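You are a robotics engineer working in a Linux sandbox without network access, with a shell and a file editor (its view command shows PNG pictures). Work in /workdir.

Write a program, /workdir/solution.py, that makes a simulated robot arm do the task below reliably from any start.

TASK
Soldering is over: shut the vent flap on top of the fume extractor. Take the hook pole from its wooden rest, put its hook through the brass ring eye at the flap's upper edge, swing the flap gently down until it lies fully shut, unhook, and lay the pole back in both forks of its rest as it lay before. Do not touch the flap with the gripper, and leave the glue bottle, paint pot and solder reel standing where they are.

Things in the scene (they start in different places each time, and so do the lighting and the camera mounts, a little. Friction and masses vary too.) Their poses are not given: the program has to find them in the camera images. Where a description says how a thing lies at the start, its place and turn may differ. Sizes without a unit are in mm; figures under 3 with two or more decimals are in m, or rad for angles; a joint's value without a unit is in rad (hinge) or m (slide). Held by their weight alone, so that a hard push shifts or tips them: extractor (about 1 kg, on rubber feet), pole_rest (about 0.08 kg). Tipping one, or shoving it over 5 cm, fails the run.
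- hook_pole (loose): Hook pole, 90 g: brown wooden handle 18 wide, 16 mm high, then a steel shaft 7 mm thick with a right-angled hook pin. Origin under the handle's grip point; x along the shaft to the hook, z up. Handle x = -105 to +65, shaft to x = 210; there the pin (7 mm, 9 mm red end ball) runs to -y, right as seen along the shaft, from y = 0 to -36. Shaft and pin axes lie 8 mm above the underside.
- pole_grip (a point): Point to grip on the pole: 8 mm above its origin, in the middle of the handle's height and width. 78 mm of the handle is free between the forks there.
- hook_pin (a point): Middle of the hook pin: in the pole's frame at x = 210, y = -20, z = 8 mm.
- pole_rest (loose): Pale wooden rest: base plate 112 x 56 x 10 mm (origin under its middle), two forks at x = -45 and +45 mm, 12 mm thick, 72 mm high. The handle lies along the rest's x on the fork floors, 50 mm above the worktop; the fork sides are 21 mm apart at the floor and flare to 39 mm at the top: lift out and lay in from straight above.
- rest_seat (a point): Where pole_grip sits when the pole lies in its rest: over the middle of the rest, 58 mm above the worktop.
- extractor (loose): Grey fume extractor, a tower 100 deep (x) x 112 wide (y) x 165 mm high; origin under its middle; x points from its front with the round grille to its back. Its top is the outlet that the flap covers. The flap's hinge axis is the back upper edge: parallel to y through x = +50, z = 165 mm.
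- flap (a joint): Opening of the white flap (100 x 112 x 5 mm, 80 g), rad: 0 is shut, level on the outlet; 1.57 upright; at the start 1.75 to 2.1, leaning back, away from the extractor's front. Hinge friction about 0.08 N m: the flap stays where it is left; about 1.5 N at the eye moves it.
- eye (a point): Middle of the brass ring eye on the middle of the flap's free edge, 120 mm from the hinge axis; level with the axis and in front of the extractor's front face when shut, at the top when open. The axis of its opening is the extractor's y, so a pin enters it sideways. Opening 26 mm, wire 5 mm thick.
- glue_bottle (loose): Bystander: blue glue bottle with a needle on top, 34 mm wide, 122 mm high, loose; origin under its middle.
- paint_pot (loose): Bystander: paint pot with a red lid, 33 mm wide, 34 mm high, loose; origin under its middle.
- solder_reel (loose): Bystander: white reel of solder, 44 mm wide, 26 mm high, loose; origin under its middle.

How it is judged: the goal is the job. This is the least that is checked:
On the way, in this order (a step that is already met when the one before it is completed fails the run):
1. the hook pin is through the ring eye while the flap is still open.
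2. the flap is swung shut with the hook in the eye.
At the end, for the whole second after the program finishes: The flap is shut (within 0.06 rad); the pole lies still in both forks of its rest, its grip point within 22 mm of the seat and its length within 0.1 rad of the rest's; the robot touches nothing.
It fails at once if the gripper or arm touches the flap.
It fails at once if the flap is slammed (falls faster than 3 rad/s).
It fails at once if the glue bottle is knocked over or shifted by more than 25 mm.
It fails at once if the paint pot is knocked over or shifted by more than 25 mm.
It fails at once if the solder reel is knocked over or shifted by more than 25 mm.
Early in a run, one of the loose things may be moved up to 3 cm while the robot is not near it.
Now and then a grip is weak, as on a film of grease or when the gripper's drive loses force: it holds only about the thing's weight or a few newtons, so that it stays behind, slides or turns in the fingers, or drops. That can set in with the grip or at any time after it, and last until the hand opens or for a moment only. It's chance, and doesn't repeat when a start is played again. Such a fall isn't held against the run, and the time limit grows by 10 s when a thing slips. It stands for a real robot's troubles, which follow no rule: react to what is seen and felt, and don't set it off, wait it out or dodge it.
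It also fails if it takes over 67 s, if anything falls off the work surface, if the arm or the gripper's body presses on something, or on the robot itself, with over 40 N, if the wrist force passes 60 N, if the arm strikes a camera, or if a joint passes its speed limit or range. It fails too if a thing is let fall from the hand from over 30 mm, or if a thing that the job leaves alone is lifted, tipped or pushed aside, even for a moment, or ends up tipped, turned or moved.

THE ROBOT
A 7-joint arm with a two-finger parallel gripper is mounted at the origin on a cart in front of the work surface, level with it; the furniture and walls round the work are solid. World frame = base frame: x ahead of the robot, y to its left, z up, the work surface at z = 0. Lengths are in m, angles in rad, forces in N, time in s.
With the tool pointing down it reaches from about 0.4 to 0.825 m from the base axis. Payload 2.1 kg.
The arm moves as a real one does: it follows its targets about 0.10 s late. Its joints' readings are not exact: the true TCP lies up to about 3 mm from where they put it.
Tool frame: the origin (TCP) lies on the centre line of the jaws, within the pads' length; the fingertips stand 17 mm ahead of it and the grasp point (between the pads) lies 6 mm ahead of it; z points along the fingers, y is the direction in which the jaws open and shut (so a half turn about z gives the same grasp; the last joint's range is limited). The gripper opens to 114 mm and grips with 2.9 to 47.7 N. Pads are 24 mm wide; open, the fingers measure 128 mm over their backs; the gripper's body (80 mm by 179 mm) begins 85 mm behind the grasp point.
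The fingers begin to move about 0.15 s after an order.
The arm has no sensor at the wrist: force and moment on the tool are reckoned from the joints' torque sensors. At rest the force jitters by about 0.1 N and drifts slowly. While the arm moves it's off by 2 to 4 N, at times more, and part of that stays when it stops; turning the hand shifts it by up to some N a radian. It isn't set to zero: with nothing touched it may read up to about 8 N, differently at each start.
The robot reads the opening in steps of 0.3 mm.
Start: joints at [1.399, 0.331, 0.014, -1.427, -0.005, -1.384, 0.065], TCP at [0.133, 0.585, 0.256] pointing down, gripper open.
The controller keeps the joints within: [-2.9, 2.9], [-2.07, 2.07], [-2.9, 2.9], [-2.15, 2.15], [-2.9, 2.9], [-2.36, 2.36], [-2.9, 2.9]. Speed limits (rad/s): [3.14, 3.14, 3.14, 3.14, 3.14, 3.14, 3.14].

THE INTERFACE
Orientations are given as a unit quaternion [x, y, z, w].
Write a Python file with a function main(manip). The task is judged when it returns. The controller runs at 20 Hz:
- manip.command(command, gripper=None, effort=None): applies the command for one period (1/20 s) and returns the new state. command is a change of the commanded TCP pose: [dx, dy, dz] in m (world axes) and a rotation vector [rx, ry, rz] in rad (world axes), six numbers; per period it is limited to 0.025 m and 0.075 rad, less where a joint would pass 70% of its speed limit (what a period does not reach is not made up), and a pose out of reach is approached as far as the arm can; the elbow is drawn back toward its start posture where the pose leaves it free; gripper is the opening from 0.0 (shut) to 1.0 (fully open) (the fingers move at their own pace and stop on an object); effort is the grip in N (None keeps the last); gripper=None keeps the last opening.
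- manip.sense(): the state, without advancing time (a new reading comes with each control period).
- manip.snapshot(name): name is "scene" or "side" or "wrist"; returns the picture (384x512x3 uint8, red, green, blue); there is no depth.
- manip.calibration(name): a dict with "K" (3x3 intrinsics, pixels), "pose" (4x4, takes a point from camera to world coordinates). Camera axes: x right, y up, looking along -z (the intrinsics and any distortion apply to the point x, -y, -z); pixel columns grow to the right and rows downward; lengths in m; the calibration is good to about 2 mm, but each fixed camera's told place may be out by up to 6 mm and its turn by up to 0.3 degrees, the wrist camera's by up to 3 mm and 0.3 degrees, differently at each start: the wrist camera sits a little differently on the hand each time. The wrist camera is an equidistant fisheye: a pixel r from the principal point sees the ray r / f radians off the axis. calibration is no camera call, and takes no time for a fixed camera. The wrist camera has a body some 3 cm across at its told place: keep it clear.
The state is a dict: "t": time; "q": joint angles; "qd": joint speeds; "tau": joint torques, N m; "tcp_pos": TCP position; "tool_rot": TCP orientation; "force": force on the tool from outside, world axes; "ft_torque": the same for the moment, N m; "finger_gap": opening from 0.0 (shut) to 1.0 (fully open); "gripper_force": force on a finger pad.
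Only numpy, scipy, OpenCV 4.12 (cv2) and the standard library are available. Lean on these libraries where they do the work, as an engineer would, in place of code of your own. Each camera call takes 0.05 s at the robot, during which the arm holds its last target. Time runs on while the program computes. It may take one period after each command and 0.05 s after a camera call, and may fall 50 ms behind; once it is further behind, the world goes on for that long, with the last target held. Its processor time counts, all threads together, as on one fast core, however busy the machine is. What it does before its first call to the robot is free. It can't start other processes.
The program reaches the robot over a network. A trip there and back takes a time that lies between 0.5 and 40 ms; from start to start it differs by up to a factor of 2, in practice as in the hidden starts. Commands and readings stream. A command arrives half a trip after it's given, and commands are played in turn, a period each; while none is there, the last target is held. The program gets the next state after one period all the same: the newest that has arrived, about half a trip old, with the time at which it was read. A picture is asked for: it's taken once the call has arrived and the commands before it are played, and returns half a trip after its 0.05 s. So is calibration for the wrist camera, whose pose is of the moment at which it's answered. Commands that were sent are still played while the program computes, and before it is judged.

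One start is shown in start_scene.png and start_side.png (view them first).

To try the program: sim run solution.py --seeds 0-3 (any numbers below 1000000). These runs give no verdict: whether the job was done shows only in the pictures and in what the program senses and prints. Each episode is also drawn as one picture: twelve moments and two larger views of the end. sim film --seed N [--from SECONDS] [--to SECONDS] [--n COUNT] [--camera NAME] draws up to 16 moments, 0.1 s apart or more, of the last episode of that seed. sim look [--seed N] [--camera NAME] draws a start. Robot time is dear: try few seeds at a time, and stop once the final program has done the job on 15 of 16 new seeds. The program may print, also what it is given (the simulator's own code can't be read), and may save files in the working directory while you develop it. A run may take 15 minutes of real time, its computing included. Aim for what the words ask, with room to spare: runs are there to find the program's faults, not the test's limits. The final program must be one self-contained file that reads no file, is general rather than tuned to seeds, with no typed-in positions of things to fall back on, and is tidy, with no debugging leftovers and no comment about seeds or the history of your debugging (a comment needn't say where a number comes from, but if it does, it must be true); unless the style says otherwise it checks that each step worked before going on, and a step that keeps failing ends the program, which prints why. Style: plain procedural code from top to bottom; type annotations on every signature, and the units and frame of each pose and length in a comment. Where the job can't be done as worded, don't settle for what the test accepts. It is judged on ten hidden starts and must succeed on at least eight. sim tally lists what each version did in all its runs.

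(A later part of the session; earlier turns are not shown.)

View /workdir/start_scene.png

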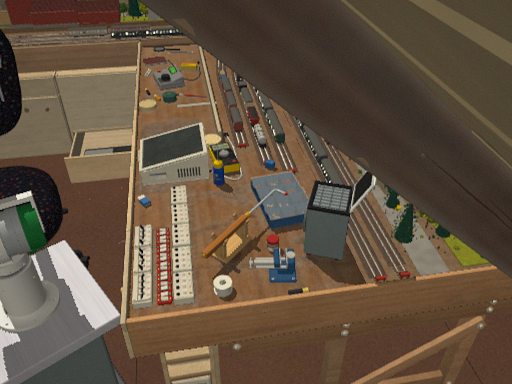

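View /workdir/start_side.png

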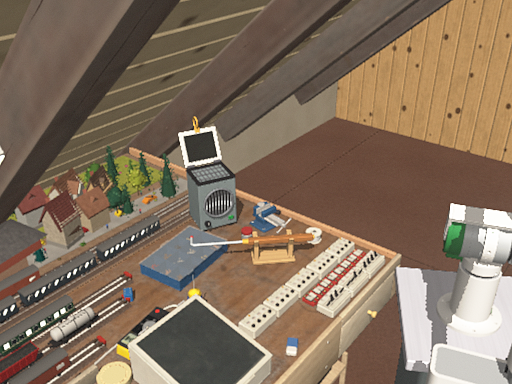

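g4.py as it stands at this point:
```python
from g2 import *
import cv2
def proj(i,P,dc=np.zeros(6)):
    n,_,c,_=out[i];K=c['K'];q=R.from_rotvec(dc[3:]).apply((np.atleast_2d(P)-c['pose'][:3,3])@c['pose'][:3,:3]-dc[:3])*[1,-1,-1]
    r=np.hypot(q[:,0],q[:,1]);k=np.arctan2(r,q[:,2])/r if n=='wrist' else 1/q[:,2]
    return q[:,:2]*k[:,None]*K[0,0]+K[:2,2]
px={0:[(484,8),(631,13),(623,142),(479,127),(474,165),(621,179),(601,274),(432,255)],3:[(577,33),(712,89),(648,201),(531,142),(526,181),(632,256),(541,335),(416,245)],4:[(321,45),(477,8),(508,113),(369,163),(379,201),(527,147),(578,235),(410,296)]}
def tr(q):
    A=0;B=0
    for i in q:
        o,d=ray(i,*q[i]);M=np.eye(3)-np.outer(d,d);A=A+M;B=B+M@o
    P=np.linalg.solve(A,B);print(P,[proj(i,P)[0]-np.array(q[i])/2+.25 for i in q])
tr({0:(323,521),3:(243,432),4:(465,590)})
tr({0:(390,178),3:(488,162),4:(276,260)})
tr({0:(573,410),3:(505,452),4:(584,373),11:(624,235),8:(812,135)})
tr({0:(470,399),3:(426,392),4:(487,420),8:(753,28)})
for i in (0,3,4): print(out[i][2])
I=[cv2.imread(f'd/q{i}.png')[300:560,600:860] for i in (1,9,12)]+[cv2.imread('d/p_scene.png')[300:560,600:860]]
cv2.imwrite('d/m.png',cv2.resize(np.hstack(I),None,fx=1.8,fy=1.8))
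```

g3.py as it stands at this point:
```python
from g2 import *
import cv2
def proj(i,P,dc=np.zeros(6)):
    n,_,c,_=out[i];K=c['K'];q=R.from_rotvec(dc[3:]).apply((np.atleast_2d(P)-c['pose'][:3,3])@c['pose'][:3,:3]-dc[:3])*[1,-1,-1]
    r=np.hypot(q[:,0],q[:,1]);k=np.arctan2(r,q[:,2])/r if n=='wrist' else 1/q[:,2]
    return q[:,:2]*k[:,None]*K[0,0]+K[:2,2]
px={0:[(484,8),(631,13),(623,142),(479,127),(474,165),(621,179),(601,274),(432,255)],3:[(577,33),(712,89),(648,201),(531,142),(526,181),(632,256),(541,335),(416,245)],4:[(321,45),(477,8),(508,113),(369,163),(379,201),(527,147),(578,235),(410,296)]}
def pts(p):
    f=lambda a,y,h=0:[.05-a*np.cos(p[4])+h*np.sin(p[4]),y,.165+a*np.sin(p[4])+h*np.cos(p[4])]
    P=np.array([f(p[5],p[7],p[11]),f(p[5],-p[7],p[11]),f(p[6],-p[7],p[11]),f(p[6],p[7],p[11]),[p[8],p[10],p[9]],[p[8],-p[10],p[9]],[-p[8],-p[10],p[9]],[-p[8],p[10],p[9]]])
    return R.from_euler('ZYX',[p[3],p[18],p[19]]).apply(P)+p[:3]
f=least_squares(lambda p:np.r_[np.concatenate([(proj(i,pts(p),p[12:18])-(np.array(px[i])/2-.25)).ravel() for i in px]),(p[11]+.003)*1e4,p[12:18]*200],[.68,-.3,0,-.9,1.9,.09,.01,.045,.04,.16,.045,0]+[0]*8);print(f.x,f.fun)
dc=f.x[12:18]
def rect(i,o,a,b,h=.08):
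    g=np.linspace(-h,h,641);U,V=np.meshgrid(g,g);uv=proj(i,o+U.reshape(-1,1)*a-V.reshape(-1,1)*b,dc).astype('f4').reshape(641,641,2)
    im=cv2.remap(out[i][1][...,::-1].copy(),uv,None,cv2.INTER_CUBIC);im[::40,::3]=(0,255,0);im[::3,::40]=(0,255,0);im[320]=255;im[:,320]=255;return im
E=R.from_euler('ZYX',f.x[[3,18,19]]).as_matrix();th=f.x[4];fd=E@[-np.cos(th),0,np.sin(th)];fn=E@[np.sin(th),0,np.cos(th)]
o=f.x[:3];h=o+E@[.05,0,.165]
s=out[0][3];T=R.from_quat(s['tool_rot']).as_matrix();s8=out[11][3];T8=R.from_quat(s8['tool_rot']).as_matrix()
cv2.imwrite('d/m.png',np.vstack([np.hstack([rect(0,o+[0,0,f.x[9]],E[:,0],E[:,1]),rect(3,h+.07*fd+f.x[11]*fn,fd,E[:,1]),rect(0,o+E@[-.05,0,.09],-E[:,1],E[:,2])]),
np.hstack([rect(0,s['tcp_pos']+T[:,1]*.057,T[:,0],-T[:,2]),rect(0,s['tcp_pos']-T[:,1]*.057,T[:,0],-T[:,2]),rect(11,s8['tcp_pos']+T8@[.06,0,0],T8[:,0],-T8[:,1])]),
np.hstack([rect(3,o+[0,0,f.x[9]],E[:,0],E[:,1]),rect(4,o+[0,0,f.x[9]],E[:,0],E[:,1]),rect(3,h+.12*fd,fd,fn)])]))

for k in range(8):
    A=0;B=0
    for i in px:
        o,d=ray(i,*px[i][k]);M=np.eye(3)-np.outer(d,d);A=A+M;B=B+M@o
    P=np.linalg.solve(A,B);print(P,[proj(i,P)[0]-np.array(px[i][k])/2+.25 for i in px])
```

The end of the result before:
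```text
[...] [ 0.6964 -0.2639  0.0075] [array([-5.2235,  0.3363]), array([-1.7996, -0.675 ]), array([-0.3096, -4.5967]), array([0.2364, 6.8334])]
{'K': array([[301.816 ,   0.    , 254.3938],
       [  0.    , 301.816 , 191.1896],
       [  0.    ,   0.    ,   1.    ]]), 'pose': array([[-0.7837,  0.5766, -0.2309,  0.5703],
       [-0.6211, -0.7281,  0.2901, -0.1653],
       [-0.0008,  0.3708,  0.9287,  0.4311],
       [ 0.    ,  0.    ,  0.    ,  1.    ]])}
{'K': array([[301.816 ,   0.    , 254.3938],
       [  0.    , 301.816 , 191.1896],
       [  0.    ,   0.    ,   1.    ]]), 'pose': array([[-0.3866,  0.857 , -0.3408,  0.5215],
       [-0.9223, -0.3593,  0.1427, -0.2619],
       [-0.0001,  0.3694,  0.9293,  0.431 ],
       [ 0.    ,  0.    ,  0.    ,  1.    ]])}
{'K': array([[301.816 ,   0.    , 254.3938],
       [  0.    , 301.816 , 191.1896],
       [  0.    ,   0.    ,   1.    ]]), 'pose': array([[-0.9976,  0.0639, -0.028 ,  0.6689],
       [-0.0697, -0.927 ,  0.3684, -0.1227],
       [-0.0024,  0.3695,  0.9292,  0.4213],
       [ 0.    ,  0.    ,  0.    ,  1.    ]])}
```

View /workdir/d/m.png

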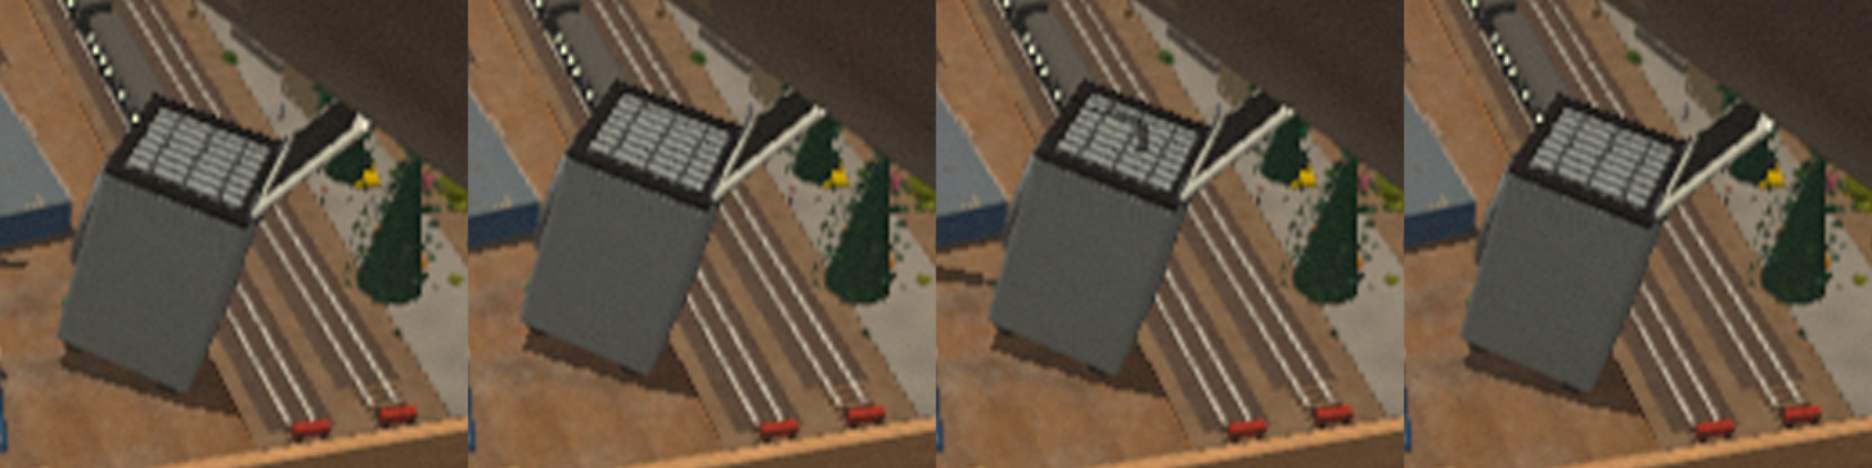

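```bash
cd /workdir; sed -n '1,12p' g4.py > g5.py; cat >> g5.py <<'E'
tr({0:(573,410),3:(505,452),4:(584,373)})
tr({0:(470,399),3:(426,392),4:(487,420)})
tr({11:(624,235),8:(812,135)})
I=[]
for i,sd in ((0,(550,70)),(3,(620,120)),(4,(420,80))):
    im=cv2.imread(f'd/q{i}.png');g=cv2.cvtColor(im,cv2.COLOR_BGR2GRAY)
    _,lab=cv2.connectedComponents((g<140).astype('u1'));c=cv2.findContours((lab==lab[sd[1],sd[0]]).astype('u1'),0,1)[0][0]
    print(i,cv2.approxPolyN(c,4).reshape(-1,2).tolist())
    I.append(im[0:500,280:780])
J=[cv2.resize(cv2.imread('d/q2.png')[230:480,300:550],(500,500)),cv2.resize(cv2.imread('d/p_side.png')[230:480,300:550],(500,500)),cv2.resize(cv2.imread('d/q10.png')[230:480,300:550],(500,500))]
cv2.imwrite('d/m.png',np.vstack([np.hstack(I),np.hstack(J)]))
E
python3 g5.py
```

View /workdir/d/m.png

```text
[ 0.6262 -0.3038  0.0083] [array([-3.182 ,  2.4173]), array([0.902 , 0.9697]), array([ 0.1806, -3.4478])]
[ 0.6963 -0.2665 -0.0046] [array([-3.4712,  1.8262]), array([0.8394, 1.5542]), array([ 0.2043, -3.6096])]
[ 0.6296 -0.2822  0.0493] [array([ 0.3929, -0.121 ]), array([-0.349 , -0.2804])]
0 [[633, 16], [622, 142], [479, 127], [484, 5]]
3 [[710, 85], [650, 216], [528, 146], [572, 30]]
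4 [[510, 111], [369, 164], [320, 43], [470, -10]]
```

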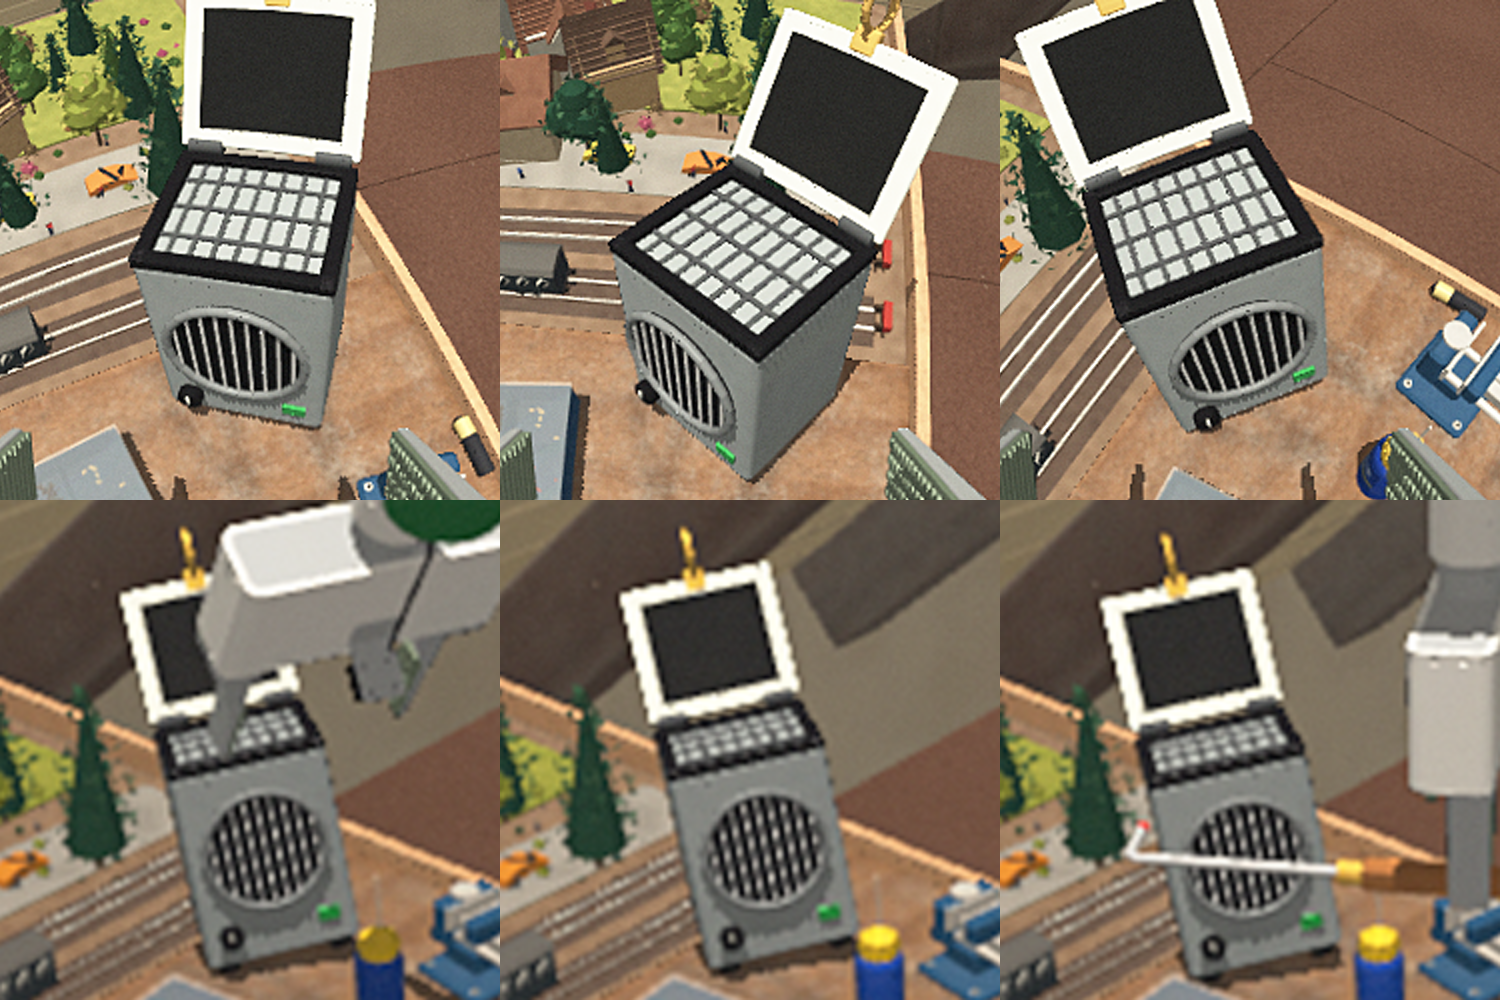

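```bash
cd /workdir; python3 - <<'E'
s=open('g3.py').read()
s=s[:s.index("\nfor k in range(8)")]
s=s.replace("proj(i,pts(p),","proj(i,pts(p)+(i==0)*p[20:23],").replace("[0]*8","[0]*11").replace("(p[11]+.003)*1e4","(p[11]+.0035)*1e4,(p[5]+p[6]-.1)*1e4").replace("o+U.reshape","o+(i==0 and o[0]>.63 and o[1]<-.25)*f.x[20:23]+U.reshape")
open('g3.py','w').write(s)
E
python3 g3.py
```

View /workdir/d/m.png

```text
[ 0.6902 -0.3301 -0.0164 -1.1643  2.0562  0.0901  0.0099  0.0479  0.0462  0.1448  0.0507 -0.0035 -0.0057 -0.0019  0.0007 -0.006  -0.0047  0.0006
  0.1879 -0.1105 -0.0048 -0.0041  0.0062] [ 0.4416 -0.1307  1.0944  2.0736 -0.9414 -1.7698 -0.5593 -1.5849  1.0293 -0.4394  0.289   1.082  -0.6104  1.6065 -0.7674 -1.0356 -0.0378 -0.0002
 -1.9733  1.1396  0.7111  4.4429 -0.321   0.159  -3.3709 -0.603   3.1407 -1.6218  0.3181 -1.2377  0.9284 -1.3395  1.8575  1.8693 -3.3718 -5.5981
  0.6057 -1.0372  0.2781 -0.348   1.5215  0.5784 -1.7971  1.2676 -0.1392  0.3919  0.9335  1.3716 -0.0028 -0.0007 -1.134  -0.3744  0.1465 -1.196
 -0.9419  0.1275]
```

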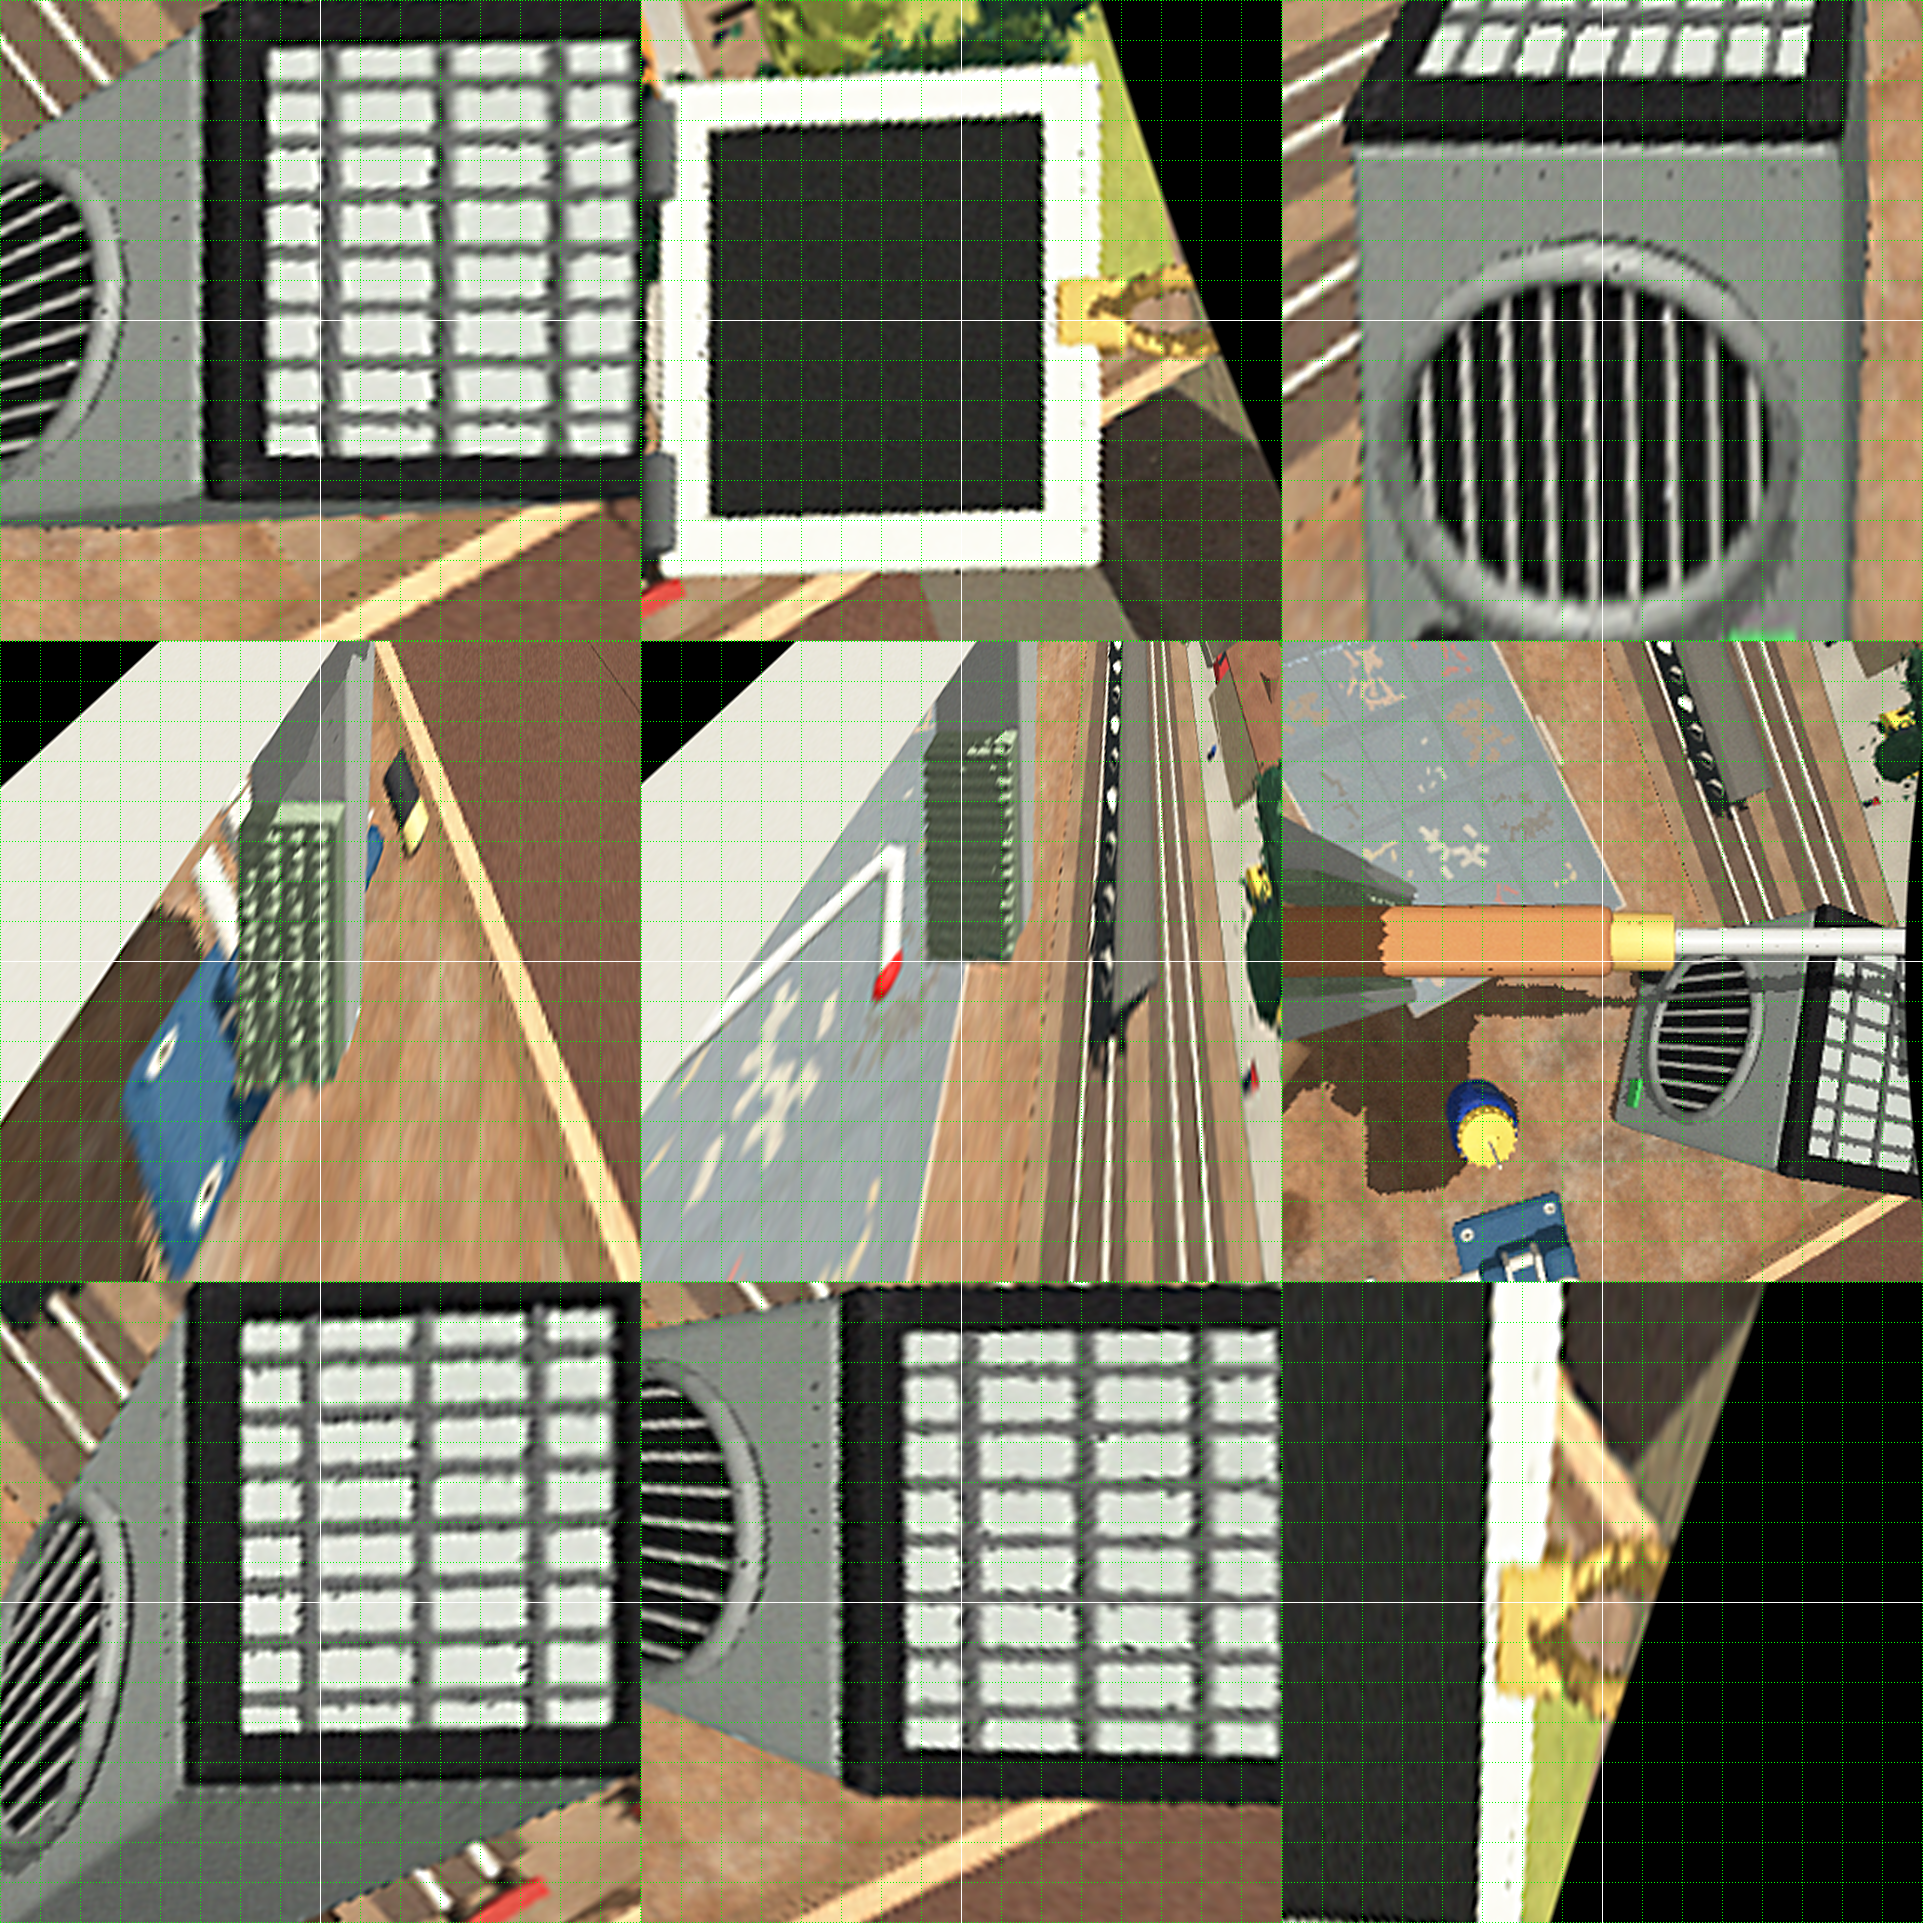

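```bash
cd /workdir; cat > vis.py <<'E'
"""Shut the fume extractor's flap with the hook pole, then lay the pole back in its rest.

Lengths are in m, angles in rad, forces in N, times in s, image measures in px.
A pose is a 4x4 matrix; "pose of A in B" takes a point from frame A to frame B.
Frames: world, tool, rest and extractor are those of the task. The pole frame has the task's
axes, with its origin at the grip point. The flap frame has its origin in the middle of the
hinge axis, and the extractor's axes when the flap is shut.
"""
from typing import Any

import cv2
import numpy as np
from scipy.optimize import least_squares
from scipy.spatial.transform import Rotation

Array = np.ndarray
Record = dict[str, Any]

X, Y, Z = np.eye(3)

# The things.
SEAT_HEIGHT = 0.058                      # m, pole axis above the rest's origin
HINGE = np.array([0.05, 0.0, 0.165])     # m, extractor frame
EYE = np.array([-0.12, 0.0, 0.0])        # m, flap frame
PIN = np.array([0.21, -0.02, 0.0])       # m, pole frame
BALL = np.array([0.21, -0.036, 0.0])     # m, pole frame
SEAL = (-0.089, -0.011, 0.045, -0.0035)  # m, flap frame: black seal's x from, x to, half width, z
OUTLET = (-0.04, 0.04, 0.046, 0.161)     # m, extractor frame: the same for the pale outlet grid

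# Weights of a view's channels (brightness, log red/green, log green/blue).
# The colour ratios hardly change in shadow.
BRIGHT = np.array([2.0, 0.0, 0.0])
RED = np.array([0.0, 1.5, 0.0])
WARM = np.array([0.0, 1.0, 1.0])
YELLOW = np.array([0.0, -1.0, 1.0])

HAND_ROW = 295  # px, the wrist picture shows the gripper's body below this row


# ---------------------------------------------------------------- geometry

def make_pose(position: Any, yaw: float = 0.0, pitch: float = 0.0, roll: float = 0.0) -> Array:
    # position (m) and z-y-x angles (rad) in the parent frame; a positive pitch lowers the x axis.
    pose = np.eye(4)
    pose[:3, :3] = Rotation.from_euler("ZYX", [yaw, pitch, roll]).as_matrix()
    pose[:3, 3] = position
    return pose


def nudged(pose: Array, change: Array) -> Array:
    # change: a shift (m) and a rotation vector (rad), both in the pose's own frame.
    step = np.eye(4)
    step[:3, :3] = cv2.Rodrigues(np.array(change[3:6], float))[0]
    step[:3, 3] = change[:3]
    return pose @ step


def transform(pose: Array, points: Array) -> Array:
    # points (m) from the pose's own frame to its parent frame.
    return points @ pose[:3, :3].T + pose[:3, 3]


def difference(start: Array, end: Array) -> Array:
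    # Shift (m) and rotation vector (rad) between two poses, along their parent frame's axes.
    turn = Rotation.from_matrix(end[:3, :3] @ start[:3, :3].T).as_rotvec()
    return np.r_[end[:3, 3] - start[:3, 3], turn]


def heading(pose: Array) -> float:
    # Direction (rad) of a pose's x axis about its parent frame's z.
    return float(np.arctan2(pose[1, 0], pose[0, 0]))


def flap_pose(extractor: Array, angle: float) -> Array:
    # Pose of the flap in the world (m), from that of the extractor and the opening (rad).
    return nudged(extractor, np.r_[HINGE, angle * Y])


# ---------------------------------------------------------------- pictures

def make_view(name: str, image: Array, intrinsics: Array, pose: Array, shift: Array) -> Record:
    # pose: camera in the world (m). shift (px) corrects a fixed camera's calibration.
    log = cv2.LUT(image, np.log(np.arange(256, dtype=np.float32) + 8))
    grey = cv2.cvtColor(image, cv2.COLOR_RGB2GRAY)
    channels = cv2.merge([grey.astype(np.float32) / 255,
                          log[..., 0] - log[..., 1], log[..., 1] - log[..., 2]])
    return {"wrist": name == "wrist", "grey": grey, "channels": cv2.GaussianBlur(channels, (3, 3), 0.6),
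            "K": intrinsics, "pose": pose, "shift": shift}


def project(view: Record, points: Array) -> Array:
    # points (m, world) to pixels.
    local = (points - view["pose"][:3, 3]) @ (view["pose"][:3, :3] * [1, -1, -1])
    if view["wrist"]:
        radius = np.hypot(local[..., 0], local[..., 1]) + 1e-12
        scale = np.arctan2(radius, local[..., 2]) / radius
    else:
        scale = 1 / np.maximum(local[..., 2], 1e-3)
    return local[..., :2] * scale[..., None] * np.diag(view["K"])[:2] + view["K"][:2, 2] + view["shift"]


def in_picture(view: Record, pixels: Array) -> Array:
    rows, columns = view["grey"].shape
    return np.all((pixels > 2) & (pixels < [columns - 3, HAND_ROW if view["wrist"] else rows - 3]), axis=-1)


def sample(view: Record, pixels: Array) -> Array:
    return cv2.remap(view["channels"], pixels.astype(np.float32), None, cv2.INTER_LINEAR,
                     borderMode=cv2.BORDER_REPLICATE)


# ---------------------------------------------------------------- models of the things

def probes(start: Any, end: Any, count: int, colour: Array, rises: Array = 0 * X, radius: float = 0.0,
           along: Array | None = None, faces: Array = 0 * X, on_flap: bool = False) -> Record:
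    """Places at which to look for a line that runs from start to end (m, the thing's frame).

    The line is an edge across which `colour` grows in the direction `rises`, or the axis of a rod
    of that colour and `radius` (m). It shows only from the side that it `faces`.
    """
    direction = np.subtract(end, start) if along is None else along
    shared = {"along": direction / np.linalg.norm(direction), "colour": colour, "rises": rises,
              "radius": radius, "faces": faces, "on_flap": on_flap}
    return {"point": np.linspace(start, end, count),
            **{key: np.array([value] * count) for key, value in shared.items()}}


def joined(parts: list[Record]) -> Record:
    return {key: np.concatenate([part[key] for part in parts]) for key in parts[0]}


def rectangle(size: tuple[float, ...], inside: Array, faces: Array, on_flap: bool) -> list[Record]:
    # size: x from, x to, half width and z (m, the thing's frame) of a patch of the colour `inside`.
    x0, x1, half, z = size
    margin = 0.006  # m, left out at the corners
    parts = []
    for x, side in ((x0, -1), (x1, 1)):
        parts.append(probes([x, margin - half, z], [x, half - margin, z], 8, inside, -side * X,
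                            faces=faces, on_flap=on_flap))
        parts.append(probes([x0 + margin, side * half, z], [x1 - margin, side * half, z], 8, inside,
                            -side * Y, faces=faces, on_flap=on_flap))
    return parts


def extractor_model(flap_open: bool) -> Record:
    # Lengths in m; extractor frame, or flap frame for the parts on the flap.
    if flap_open:
        parts = (rectangle(SEAL, -BRIGHT, -Z, True) + rectangle(OUTLET, BRIGHT, Z, False)
                 + rectangle((-0.1, 0.0, 0.056, -0.001), BRIGHT, -Z, True))
        del parts[10]
    else:
        parts = rectangle((-0.1, 0.0, 0.056, 0.0), BRIGHT, Z, True)
    parts.append(probes([-0.05, -0.048, 0.154], [-0.05, 0.048, 0.154], 8, BRIGHT, -Z, faces=-X))
    for side in (-1, 1):
        y = side * 0.056
        parts.append(probes([-0.042, y, 0.154], [0.042, y, 0.154], 6, BRIGHT, -Z, faces=side * Y))
    return joined(parts)


def pole_model() -> Record:
    # Lengths in m, pole frame: handle, brass ferrule, shaft, pin and ball.
    return joined([
        probes(-0.095 * X, 0.056 * X, 22, WARM, radius=0.0093),
        probes(0.062 * X - 0.003 * Y, 0.062 * X + 0.003 * Y, 3, YELLOW, rises=X, along=Y),
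        probes(0.078 * X - 0.003 * Y, 0.078 * X + 0.003 * Y, 3, YELLOW, rises=-X, along=Y),
        probes(0.085 * X, 0.2 * X, 16, BRIGHT - WARM, radius=0.0035),
        probes(PIN + 0.01 * Y, PIN - 0.008 * Y, 4, BRIGHT - WARM, radius=0.0035),
        probes(BALL, BALL, 3, RED, radius=0.0045, along=X),
        probes(BALL, BALL, 3, RED, radius=0.0045, along=Y)])


def finger_model() -> Record:
    # Lengths in m, tool frame: tips and far edges of the green pads, with the gripper fully open.
    parts = []
    for y in (-0.057, 0.057):
        parts.append(probes([-0.012, y, -0.025], [-0.012, y, 0.013], 12, RED, -X))
        parts.append(probes([-0.009, y, 0.017], [0.009, y, 0.017], 8, RED, Z))
    return joined(parts)


# ---------------------------------------------------------------- fitting a model to pictures

def placed(model: Record, points: Array, pose: Array, angle: float) -> Array:
    # points (m, the model's frames) to the world, for the thing's pose in the world and flap angle.
    return np.where(model["on_flap"][:, None], transform(flap_pose(pose, angle), points),
                    transform(pose, points))


def match(view: Record, model: Record, pose: Array, angle: float, reach: float) -> Record:
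    """Search `reach` px to either side of each probe; pose: the thing in the world (m)."""
    step = 0.001  # m
    offsets = np.stack([0 * model["along"], model["along"], model["rises"], model["faces"]])
    point, ahead, uphill, front = placed(model, model["point"] + step * offsets, pose, angle)
    sight = view["pose"][:3, 3] - point
    sideways = np.cross(sight, ahead - point)
    sideways *= (model["radius"] / np.linalg.norm(sideways, axis=1))[:, None]
    pixel, *others = project(view, np.stack([point, ahead, uphill, point + sideways]))
    tangent, rise, flank = others - pixel
    normal = tangent[:, ::-1] * [1, -1] / np.linalg.norm(tangent, axis=1)[:, None]
    normal[np.sum(normal * rise, axis=1) < 0] *= -1
    half_width = np.abs(np.sum(normal * flank, axis=1))[:, None]  # px

    slides = np.arange(-reach - 0.5, reach + 0.6, 0.5)  # px
    profiles = []
    for offset in (-half_width - 1, -half_width + 1, half_width - 1, half_width + 1):
        values = sample(view, pixel[:, None] + (slides + offset)[..., None] * normal[:, None])
        profiles.append(np.einsum("nsc,nc->ns", values, model["colour"]))
    up, down = np.maximum(profiles[1] - profiles[0], 0), np.maximum(profiles[2] - profiles[3], 0)
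    response = np.where(half_width > 0, np.sqrt(up * down), up)
    best = 1 + np.argmax((response * np.exp(-0.5 * (slides / reach) ** 2))[:, 1:-1], axis=1)
    before, peak, after = (response[np.arange(len(best)), best + k] for k in (-1, 0, 1))
    vertex = 0.5 * (after - before) / np.maximum(2 * peak - before - after, 1e-6)
    miss = slides[best] + 0.5 * np.clip(vertex, -1, 1)  # px
    shown = in_picture(view, pixel) & (np.sum((front - point) * sight, axis=1) >= 0)
    return {"target": pixel + miss[:, None] * normal, "normal": normal, "miss": miss, "shown": shown,
            "weight": shown * np.clip((peak - 0.04) / 0.1, 0, 1)}


def agreement(view: Record, model: Record, pose: Array, angle: float = 0.0) -> float:
    # Share of the probes in view that find their line; pose: the thing in the world (m).
    found = match(view, model, pose, angle, 2.5)
    return float(np.sum(found["weight"] * (np.abs(found["miss"]) < 1.2)) / max(found["shown"].sum(), 12))


def fit(views: list[Record], model: Record, pose: Array, spread: Any, angle: float = 0.0,
        reach: float = 8.0) -> Record:
    """Refine a thing's pose in the world (m) and its flap angle (rad), matching and solving in turn.

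    spread: how far the guess may be out, in the thing's frame: shift (m), turn and flap angle (rad).
    A wrist view anchors the result, so that the fixed cameras' shifts are refined along with it.
    """
    views = [dict(view) for view in views]
    scale = np.r_[spread, np.repeat([3.0 * (views[0]["wrist"] and not v["wrist"]) for v in views], 2)]
    total = np.zeros(len(scale))
    for width in np.maximum(reach * np.array([1, 1, 0.7, 0.5, 0.35, 0.2, 0.1]), 2.0):  # px
        small = 1e-5 * np.vstack([np.zeros(7), np.eye(7)])
        points = np.stack([placed(model, model["point"], nudged(pose, d), angle + d[6]) for d in small])
        rows, misses = [np.eye(len(scale))], [-total]
        weights = [np.ones(len(scale))]
        for index, view in enumerate(views):
            found = match(view, model, pose, angle, width if view["wrist"] else max(0.6 * width, 2.0))
            across = np.sum(project(view, points) * found["normal"], axis=2)
            jacobian = np.zeros((across.shape[1], len(scale)))
            jacobian[:, :7] = (across[1:] - across[0]).T / 1e-5
            jacobian[:, 7 + 2 * index:9 + 2 * index] = found["normal"]
            rows.append(jacobian * scale)
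            misses.append(found["miss"])
            weights.append(found["weight"] * 3.0 / width)
        rows, misses, weights = np.vstack(rows), np.concatenate(misses), np.concatenate(weights)
        change = np.zeros(len(scale))
        for tolerance in (1.0, 0.5, 0.3, 0.3):
            trust = weights / (1 + ((misses - rows @ change) / (tolerance * width)) ** 2)
            trust[:len(scale)] = 1
            change = np.linalg.lstsq(rows * trust[:, None], misses * trust, rcond=None)[0]
        total += change
        change = change * scale
        pose, angle = nudged(pose, change), angle + change[6]
        for view, shift in zip(views, change[7:].reshape(-1, 2)):
            view["shift"] = view["shift"] + shift
    return {"pose": pose, "angle": angle, "shifts": [view["shift"] for view in views],
            "agreement": [agreement(view, model, pose, angle) for view in views]}


# ---------------------------------------------------------------- finding things with no guess

def seal_misfit(state: Array, view: Record, corners: Array) -> Array:
    # state: the extractor's position (m, world), its z-y-x angles and the flap angle (rad).
    x0, x1, half, z = SEAL
    seal = np.array([[x0, half, z], [x0, -half, z], [x1, -half, z], [x1, half, z]])  # m, flap frame
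    seen = project(view, transform(flap_pose(make_pose(state[:3], *state[3:6]), state[6]), seal))
    return np.r_[(seen - corners).ravel(), state[2] / 0.005, state[4:6] / 0.08, (state[6] - 1.93) / 0.12]


def dark_quadrilaterals(view: Record) -> list[Array]:
    # Corners (px, clockwise) of dark four-sided patches that have a brighter border all round.
    found = []
    for level in (110, 80, 60, 45, 30):
        contours, _ = cv2.findContours((view["grey"] < level).astype(np.uint8), cv2.RETR_LIST,
                                       cv2.CHAIN_APPROX_NONE)
        for contour in contours:
            area = cv2.contourArea(contour)
            if area < (1500 if view["wrist"] else 300) or len(cv2.convexHull(contour)) < 4:
                continue
            corners = cv2.approxPolyN(contour.astype(np.float32), 4).reshape(4, 2)
            signed = cv2.contourArea(corners, oriented=True)
            centre = corners.mean(axis=0)
            spokes = (corners + np.roll(corners, 1, axis=0)) / 2 - centre
            inner, outer = sample(view, centre + np.stack([0.7 * spokes, 1.15 * spokes]))[..., 0]
            known = any(np.linalg.norm(centre - other.mean(axis=0)) < 5 for other in found)
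            if area > 0.85 * abs(signed) and np.all(outer > 1.5 * inner) and not known:
                found.append(corners if signed > 0 else corners[::-1])
    return found


def find_extractor(view: Record) -> Record | None:
    """Find the extractor by the black seal on its open flap. It need not stand level."""
    model = extractor_model(True)
    camera = view["pose"]  # m, world
    ahead = camera[:3, 3] - camera[:3, 2] * (camera[2, 3] - HINGE[2]) / camera[2, 2]  # m, world
    guess = np.array([*ahead[:2], 0, np.arctan2(-camera[1, 2], -camera[0, 2]), 0, 0, 1.93])
    best = None
    for corners in dark_quadrilaterals(view):
        nadir = project(view, camera[:3, 3] - Z)
        top = np.argmax(np.linalg.norm((corners + np.roll(corners, -1, axis=0)) / 2 - nadir, axis=1))
        state = least_squares(seal_misfit, guess, args=(view, np.roll(corners, -top, axis=0)),
                              method="lm", max_nfev=120).x
        result = fit([view], model, make_pose(state[:3], *state[3:6]),
                     [0.02, 0.02, 0.005, 0.1, 0.1, 0.2, 0.15], state[6], 7.0)
        if result["agreement"][0] > (0.5 if best is None else best["agreement"][0]):
            best = result
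    return best
E
cat > dims.py <<'E'
import vis,pickle,glob,time
from vis import *
np.set_printoptions(precision=4,suppress=True,linewidth=170)
def V(o): return make_view(o[0],o[1],o[2]['K'],o[2]['pose'],np.zeros(2))
def draw(im,v,m,pose,angle=0,S=640,extra=None):
    f=match(v,m,pose,angle,2.5);P=project(v,placed(m,m['point'],pose,angle))
    Q=P[f['shown']] if f['shown'].any() else np.array([[0,0],[512,384.]])
    c=(Q.min(0)+Q.max(0))/2;h=np.ptp(Q,axis=0).max()*.68+5;k=S/2/h
    o=cv2.warpAffine(im[...,::-1].copy(),np.array([[k,0,S/2-k*c[0]],[0,k,S/2-k*c[1]]]),(S,S),flags=cv2.INTER_CUBIC)
    for p,s,w,e in zip(P,f['shown'],f['weight'],f['miss']):
        if s: cv2.circle(o,tuple(np.round((p-c)*k+S/2).astype(int).tolist()),2,(0,255,0) if w>.3 and abs(e)<1.2 else (255,0,255),-1)
    if extra is not None:
        for p in project(v,extra): cv2.circle(o,tuple(np.round((p-c)*k+S/2).astype(int).tolist()),1,(255,0,0),-1)
    return o
def eul(T): return np.r_[T[:3,3],Rotation.from_matrix(T[:3,:3]).as_euler('ZYX')]
a=np.linspace(0,6.28,30);RING=EYE+.0155*np.c_[np.cos(a),0*a,np.sin(a)]
if __name__=='__main__':
  o2=pickle.load(open('d/p2.pkl','rb'))[0];o1=pickle.load(open('d/p1.pkl','rb'))[0]
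  L=[o2[0],o2[3],o2[4],o1[6],o1[1]]+[('side',)+pickle.load(open(f,'rb'))['side'] for f in sorted(glob.glob('d/s_*'))]
  I=[]
  for o in L:
    v=V(o);t=time.time();r=find_extractor(v);t=time.time()-t
    if r is None: print('none',len(dark_quadrilaterals(v)));continue
    print(eul(r['pose']),round(r['angle'],3),r['agreement'],round(t,3));m=extractor_model(True)
    if v['wrist']:
        f=match(v,m,r['pose'],r['angle'],3);print('   ',np.median(f['miss'][:96].reshape(-1,8),1).round(2))
    I.append(draw(o[1],v,m,r['pose'],r['angle'],extra=transform(flap_pose(r['pose'],r['angle']),RING)))
  cv2.imwrite('d/m.png',np.vstack([np.hstack(I[:3]),np.hstack(I[3:6])]))
  for f in sorted(glob.glob('d/s_*')):
    im,c,s=pickle.load(open(f,'rb'))['wrist'];T=np.eye(4);T[:3,3]=s['tcp_pos'];T[:3,:3]=Rotation.from_quat(s['tool_rot']).as_matrix()
    r=fit([V(('wrist',im,c))],finger_model(),T,[.003]*3+[0]*4);print((np.linalg.inv(T)@r['pose'])[:3,3],r['agreement'])
E
python3 dims.py
```

View /workdir/d/m.png

```text
[ 0.6694 -0.3331 -0.0022 -1.1576  0.1228 -0.1218] 2.053 [0.8817204301075269] 0.034
    [ 0.12  0.82  0.74  0.11 -0.7  -0.08  2.7   0.04  0.26 -0.16 -0.98 -0.28]
[ 0.6729 -0.3408 -0.0051 -1.1668  0.0757 -0.1205] 2.067 [0.8823529411764706] 0.033
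    [ 0.59  0.26  0.31  0.19 -0.38 -0.23  3.19  0.47 -0.62 -0.64 -0.94 -0.42]
[ 0.6816 -0.3197 -0.0036 -1.158   0.1114 -0.1137] 2.095 [0.8953488372093024] 0.034
    [ 0.74  0.14  0.25  0.36 -0.85 -0.03  3.17 -0.08  0.24 -0.92 -0.49 -0.21]
[ 0.6815 -0.3265 -0.004  -1.1565  0.0959 -0.1189] 2.044 [0.8229166666666666] 0.04
    [ 0.77  0.64  0.22  0.49 -0.04 -0.07  2.85 -0.13 -0.14 -0.14 -0.31 -0.78]
[ 0.6634 -0.3246 -0.0059 -1.1809  0.1497 -0.1275] 2.092 [0.9215686274509803] 0.033
[ 0.6768 -0.2943 -0.0037 -1.0774  0.016   0.0289] 1.859 [0.915294309574015] 0.034
[ 0.6543 -0.2861 -0.0036 -1.0971  0.0052  0.0179] 1.919 [0.9607843137254902] 0.033
[ 0.6806 -0.312  -0.0081 -0.8955  0.1645 -0.0914] 2.039 [0.9607843137254902] 0.033
[ 0.6493 -0.3457 -0.0017 -0.9739 -0.0126  0.0103] 1.834 [0.9901960784313726] 0.029
[ 0.661  -0.3237 -0.0024 -0.8148  0.0189  0.0321] 2.038 [0.9672672734541051] 0.029
[ 0.6649 -0.3277 -0.0031 -1.0388 -0.0002  0.0114] 2.037 [0.9901960784313726] 0.034
[ 0.6571 -0.3048 -0.0009 -0.8935 -0.0194  0.0085] 2.062 [0.974120402803608] 0.029
[ 0.6454 -0.3381 -0.0033 -1.0058 -0.0002  0.0154] 2.048 [0.9627358946145749] 0.03
[ 0.6572 -0.3085 -0.0041 -1.146   0.0315  0.0172] 1.989 [0.9117647058823529] 0.029
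[ 0.6732 -0.324  -0.0045 -0.8566  0.0523 -0.0016] 2.012 [0.9509803921568627] 0.027
[ 0.0026  0.0018 -0.0013] [0.8859092598618007]
[ 0.0002  0.0004 -0.0029] [0.9207796757097821]
[ 0.0004  0.0024 -0.0027] [0.8551738478383049]
[ 0.0004  0.0011 -0.0031] [0.945548459853744]
[0.001  0.0012 0.0001] [0.8527648894977755]
[ 0.0001  0.0021 -0.0038] [1.0]
[-0.0004  0.0001 -0.0023] [0.8686737381014972]
[-0.0009 -0.0009 -0.0028] [0.83709101812914]
[-0.0018  0.0015 -0.0011] [0.9724716067171538]
[-0.0014 -0.0008 -0.0008] [0.9017088938131927]
```

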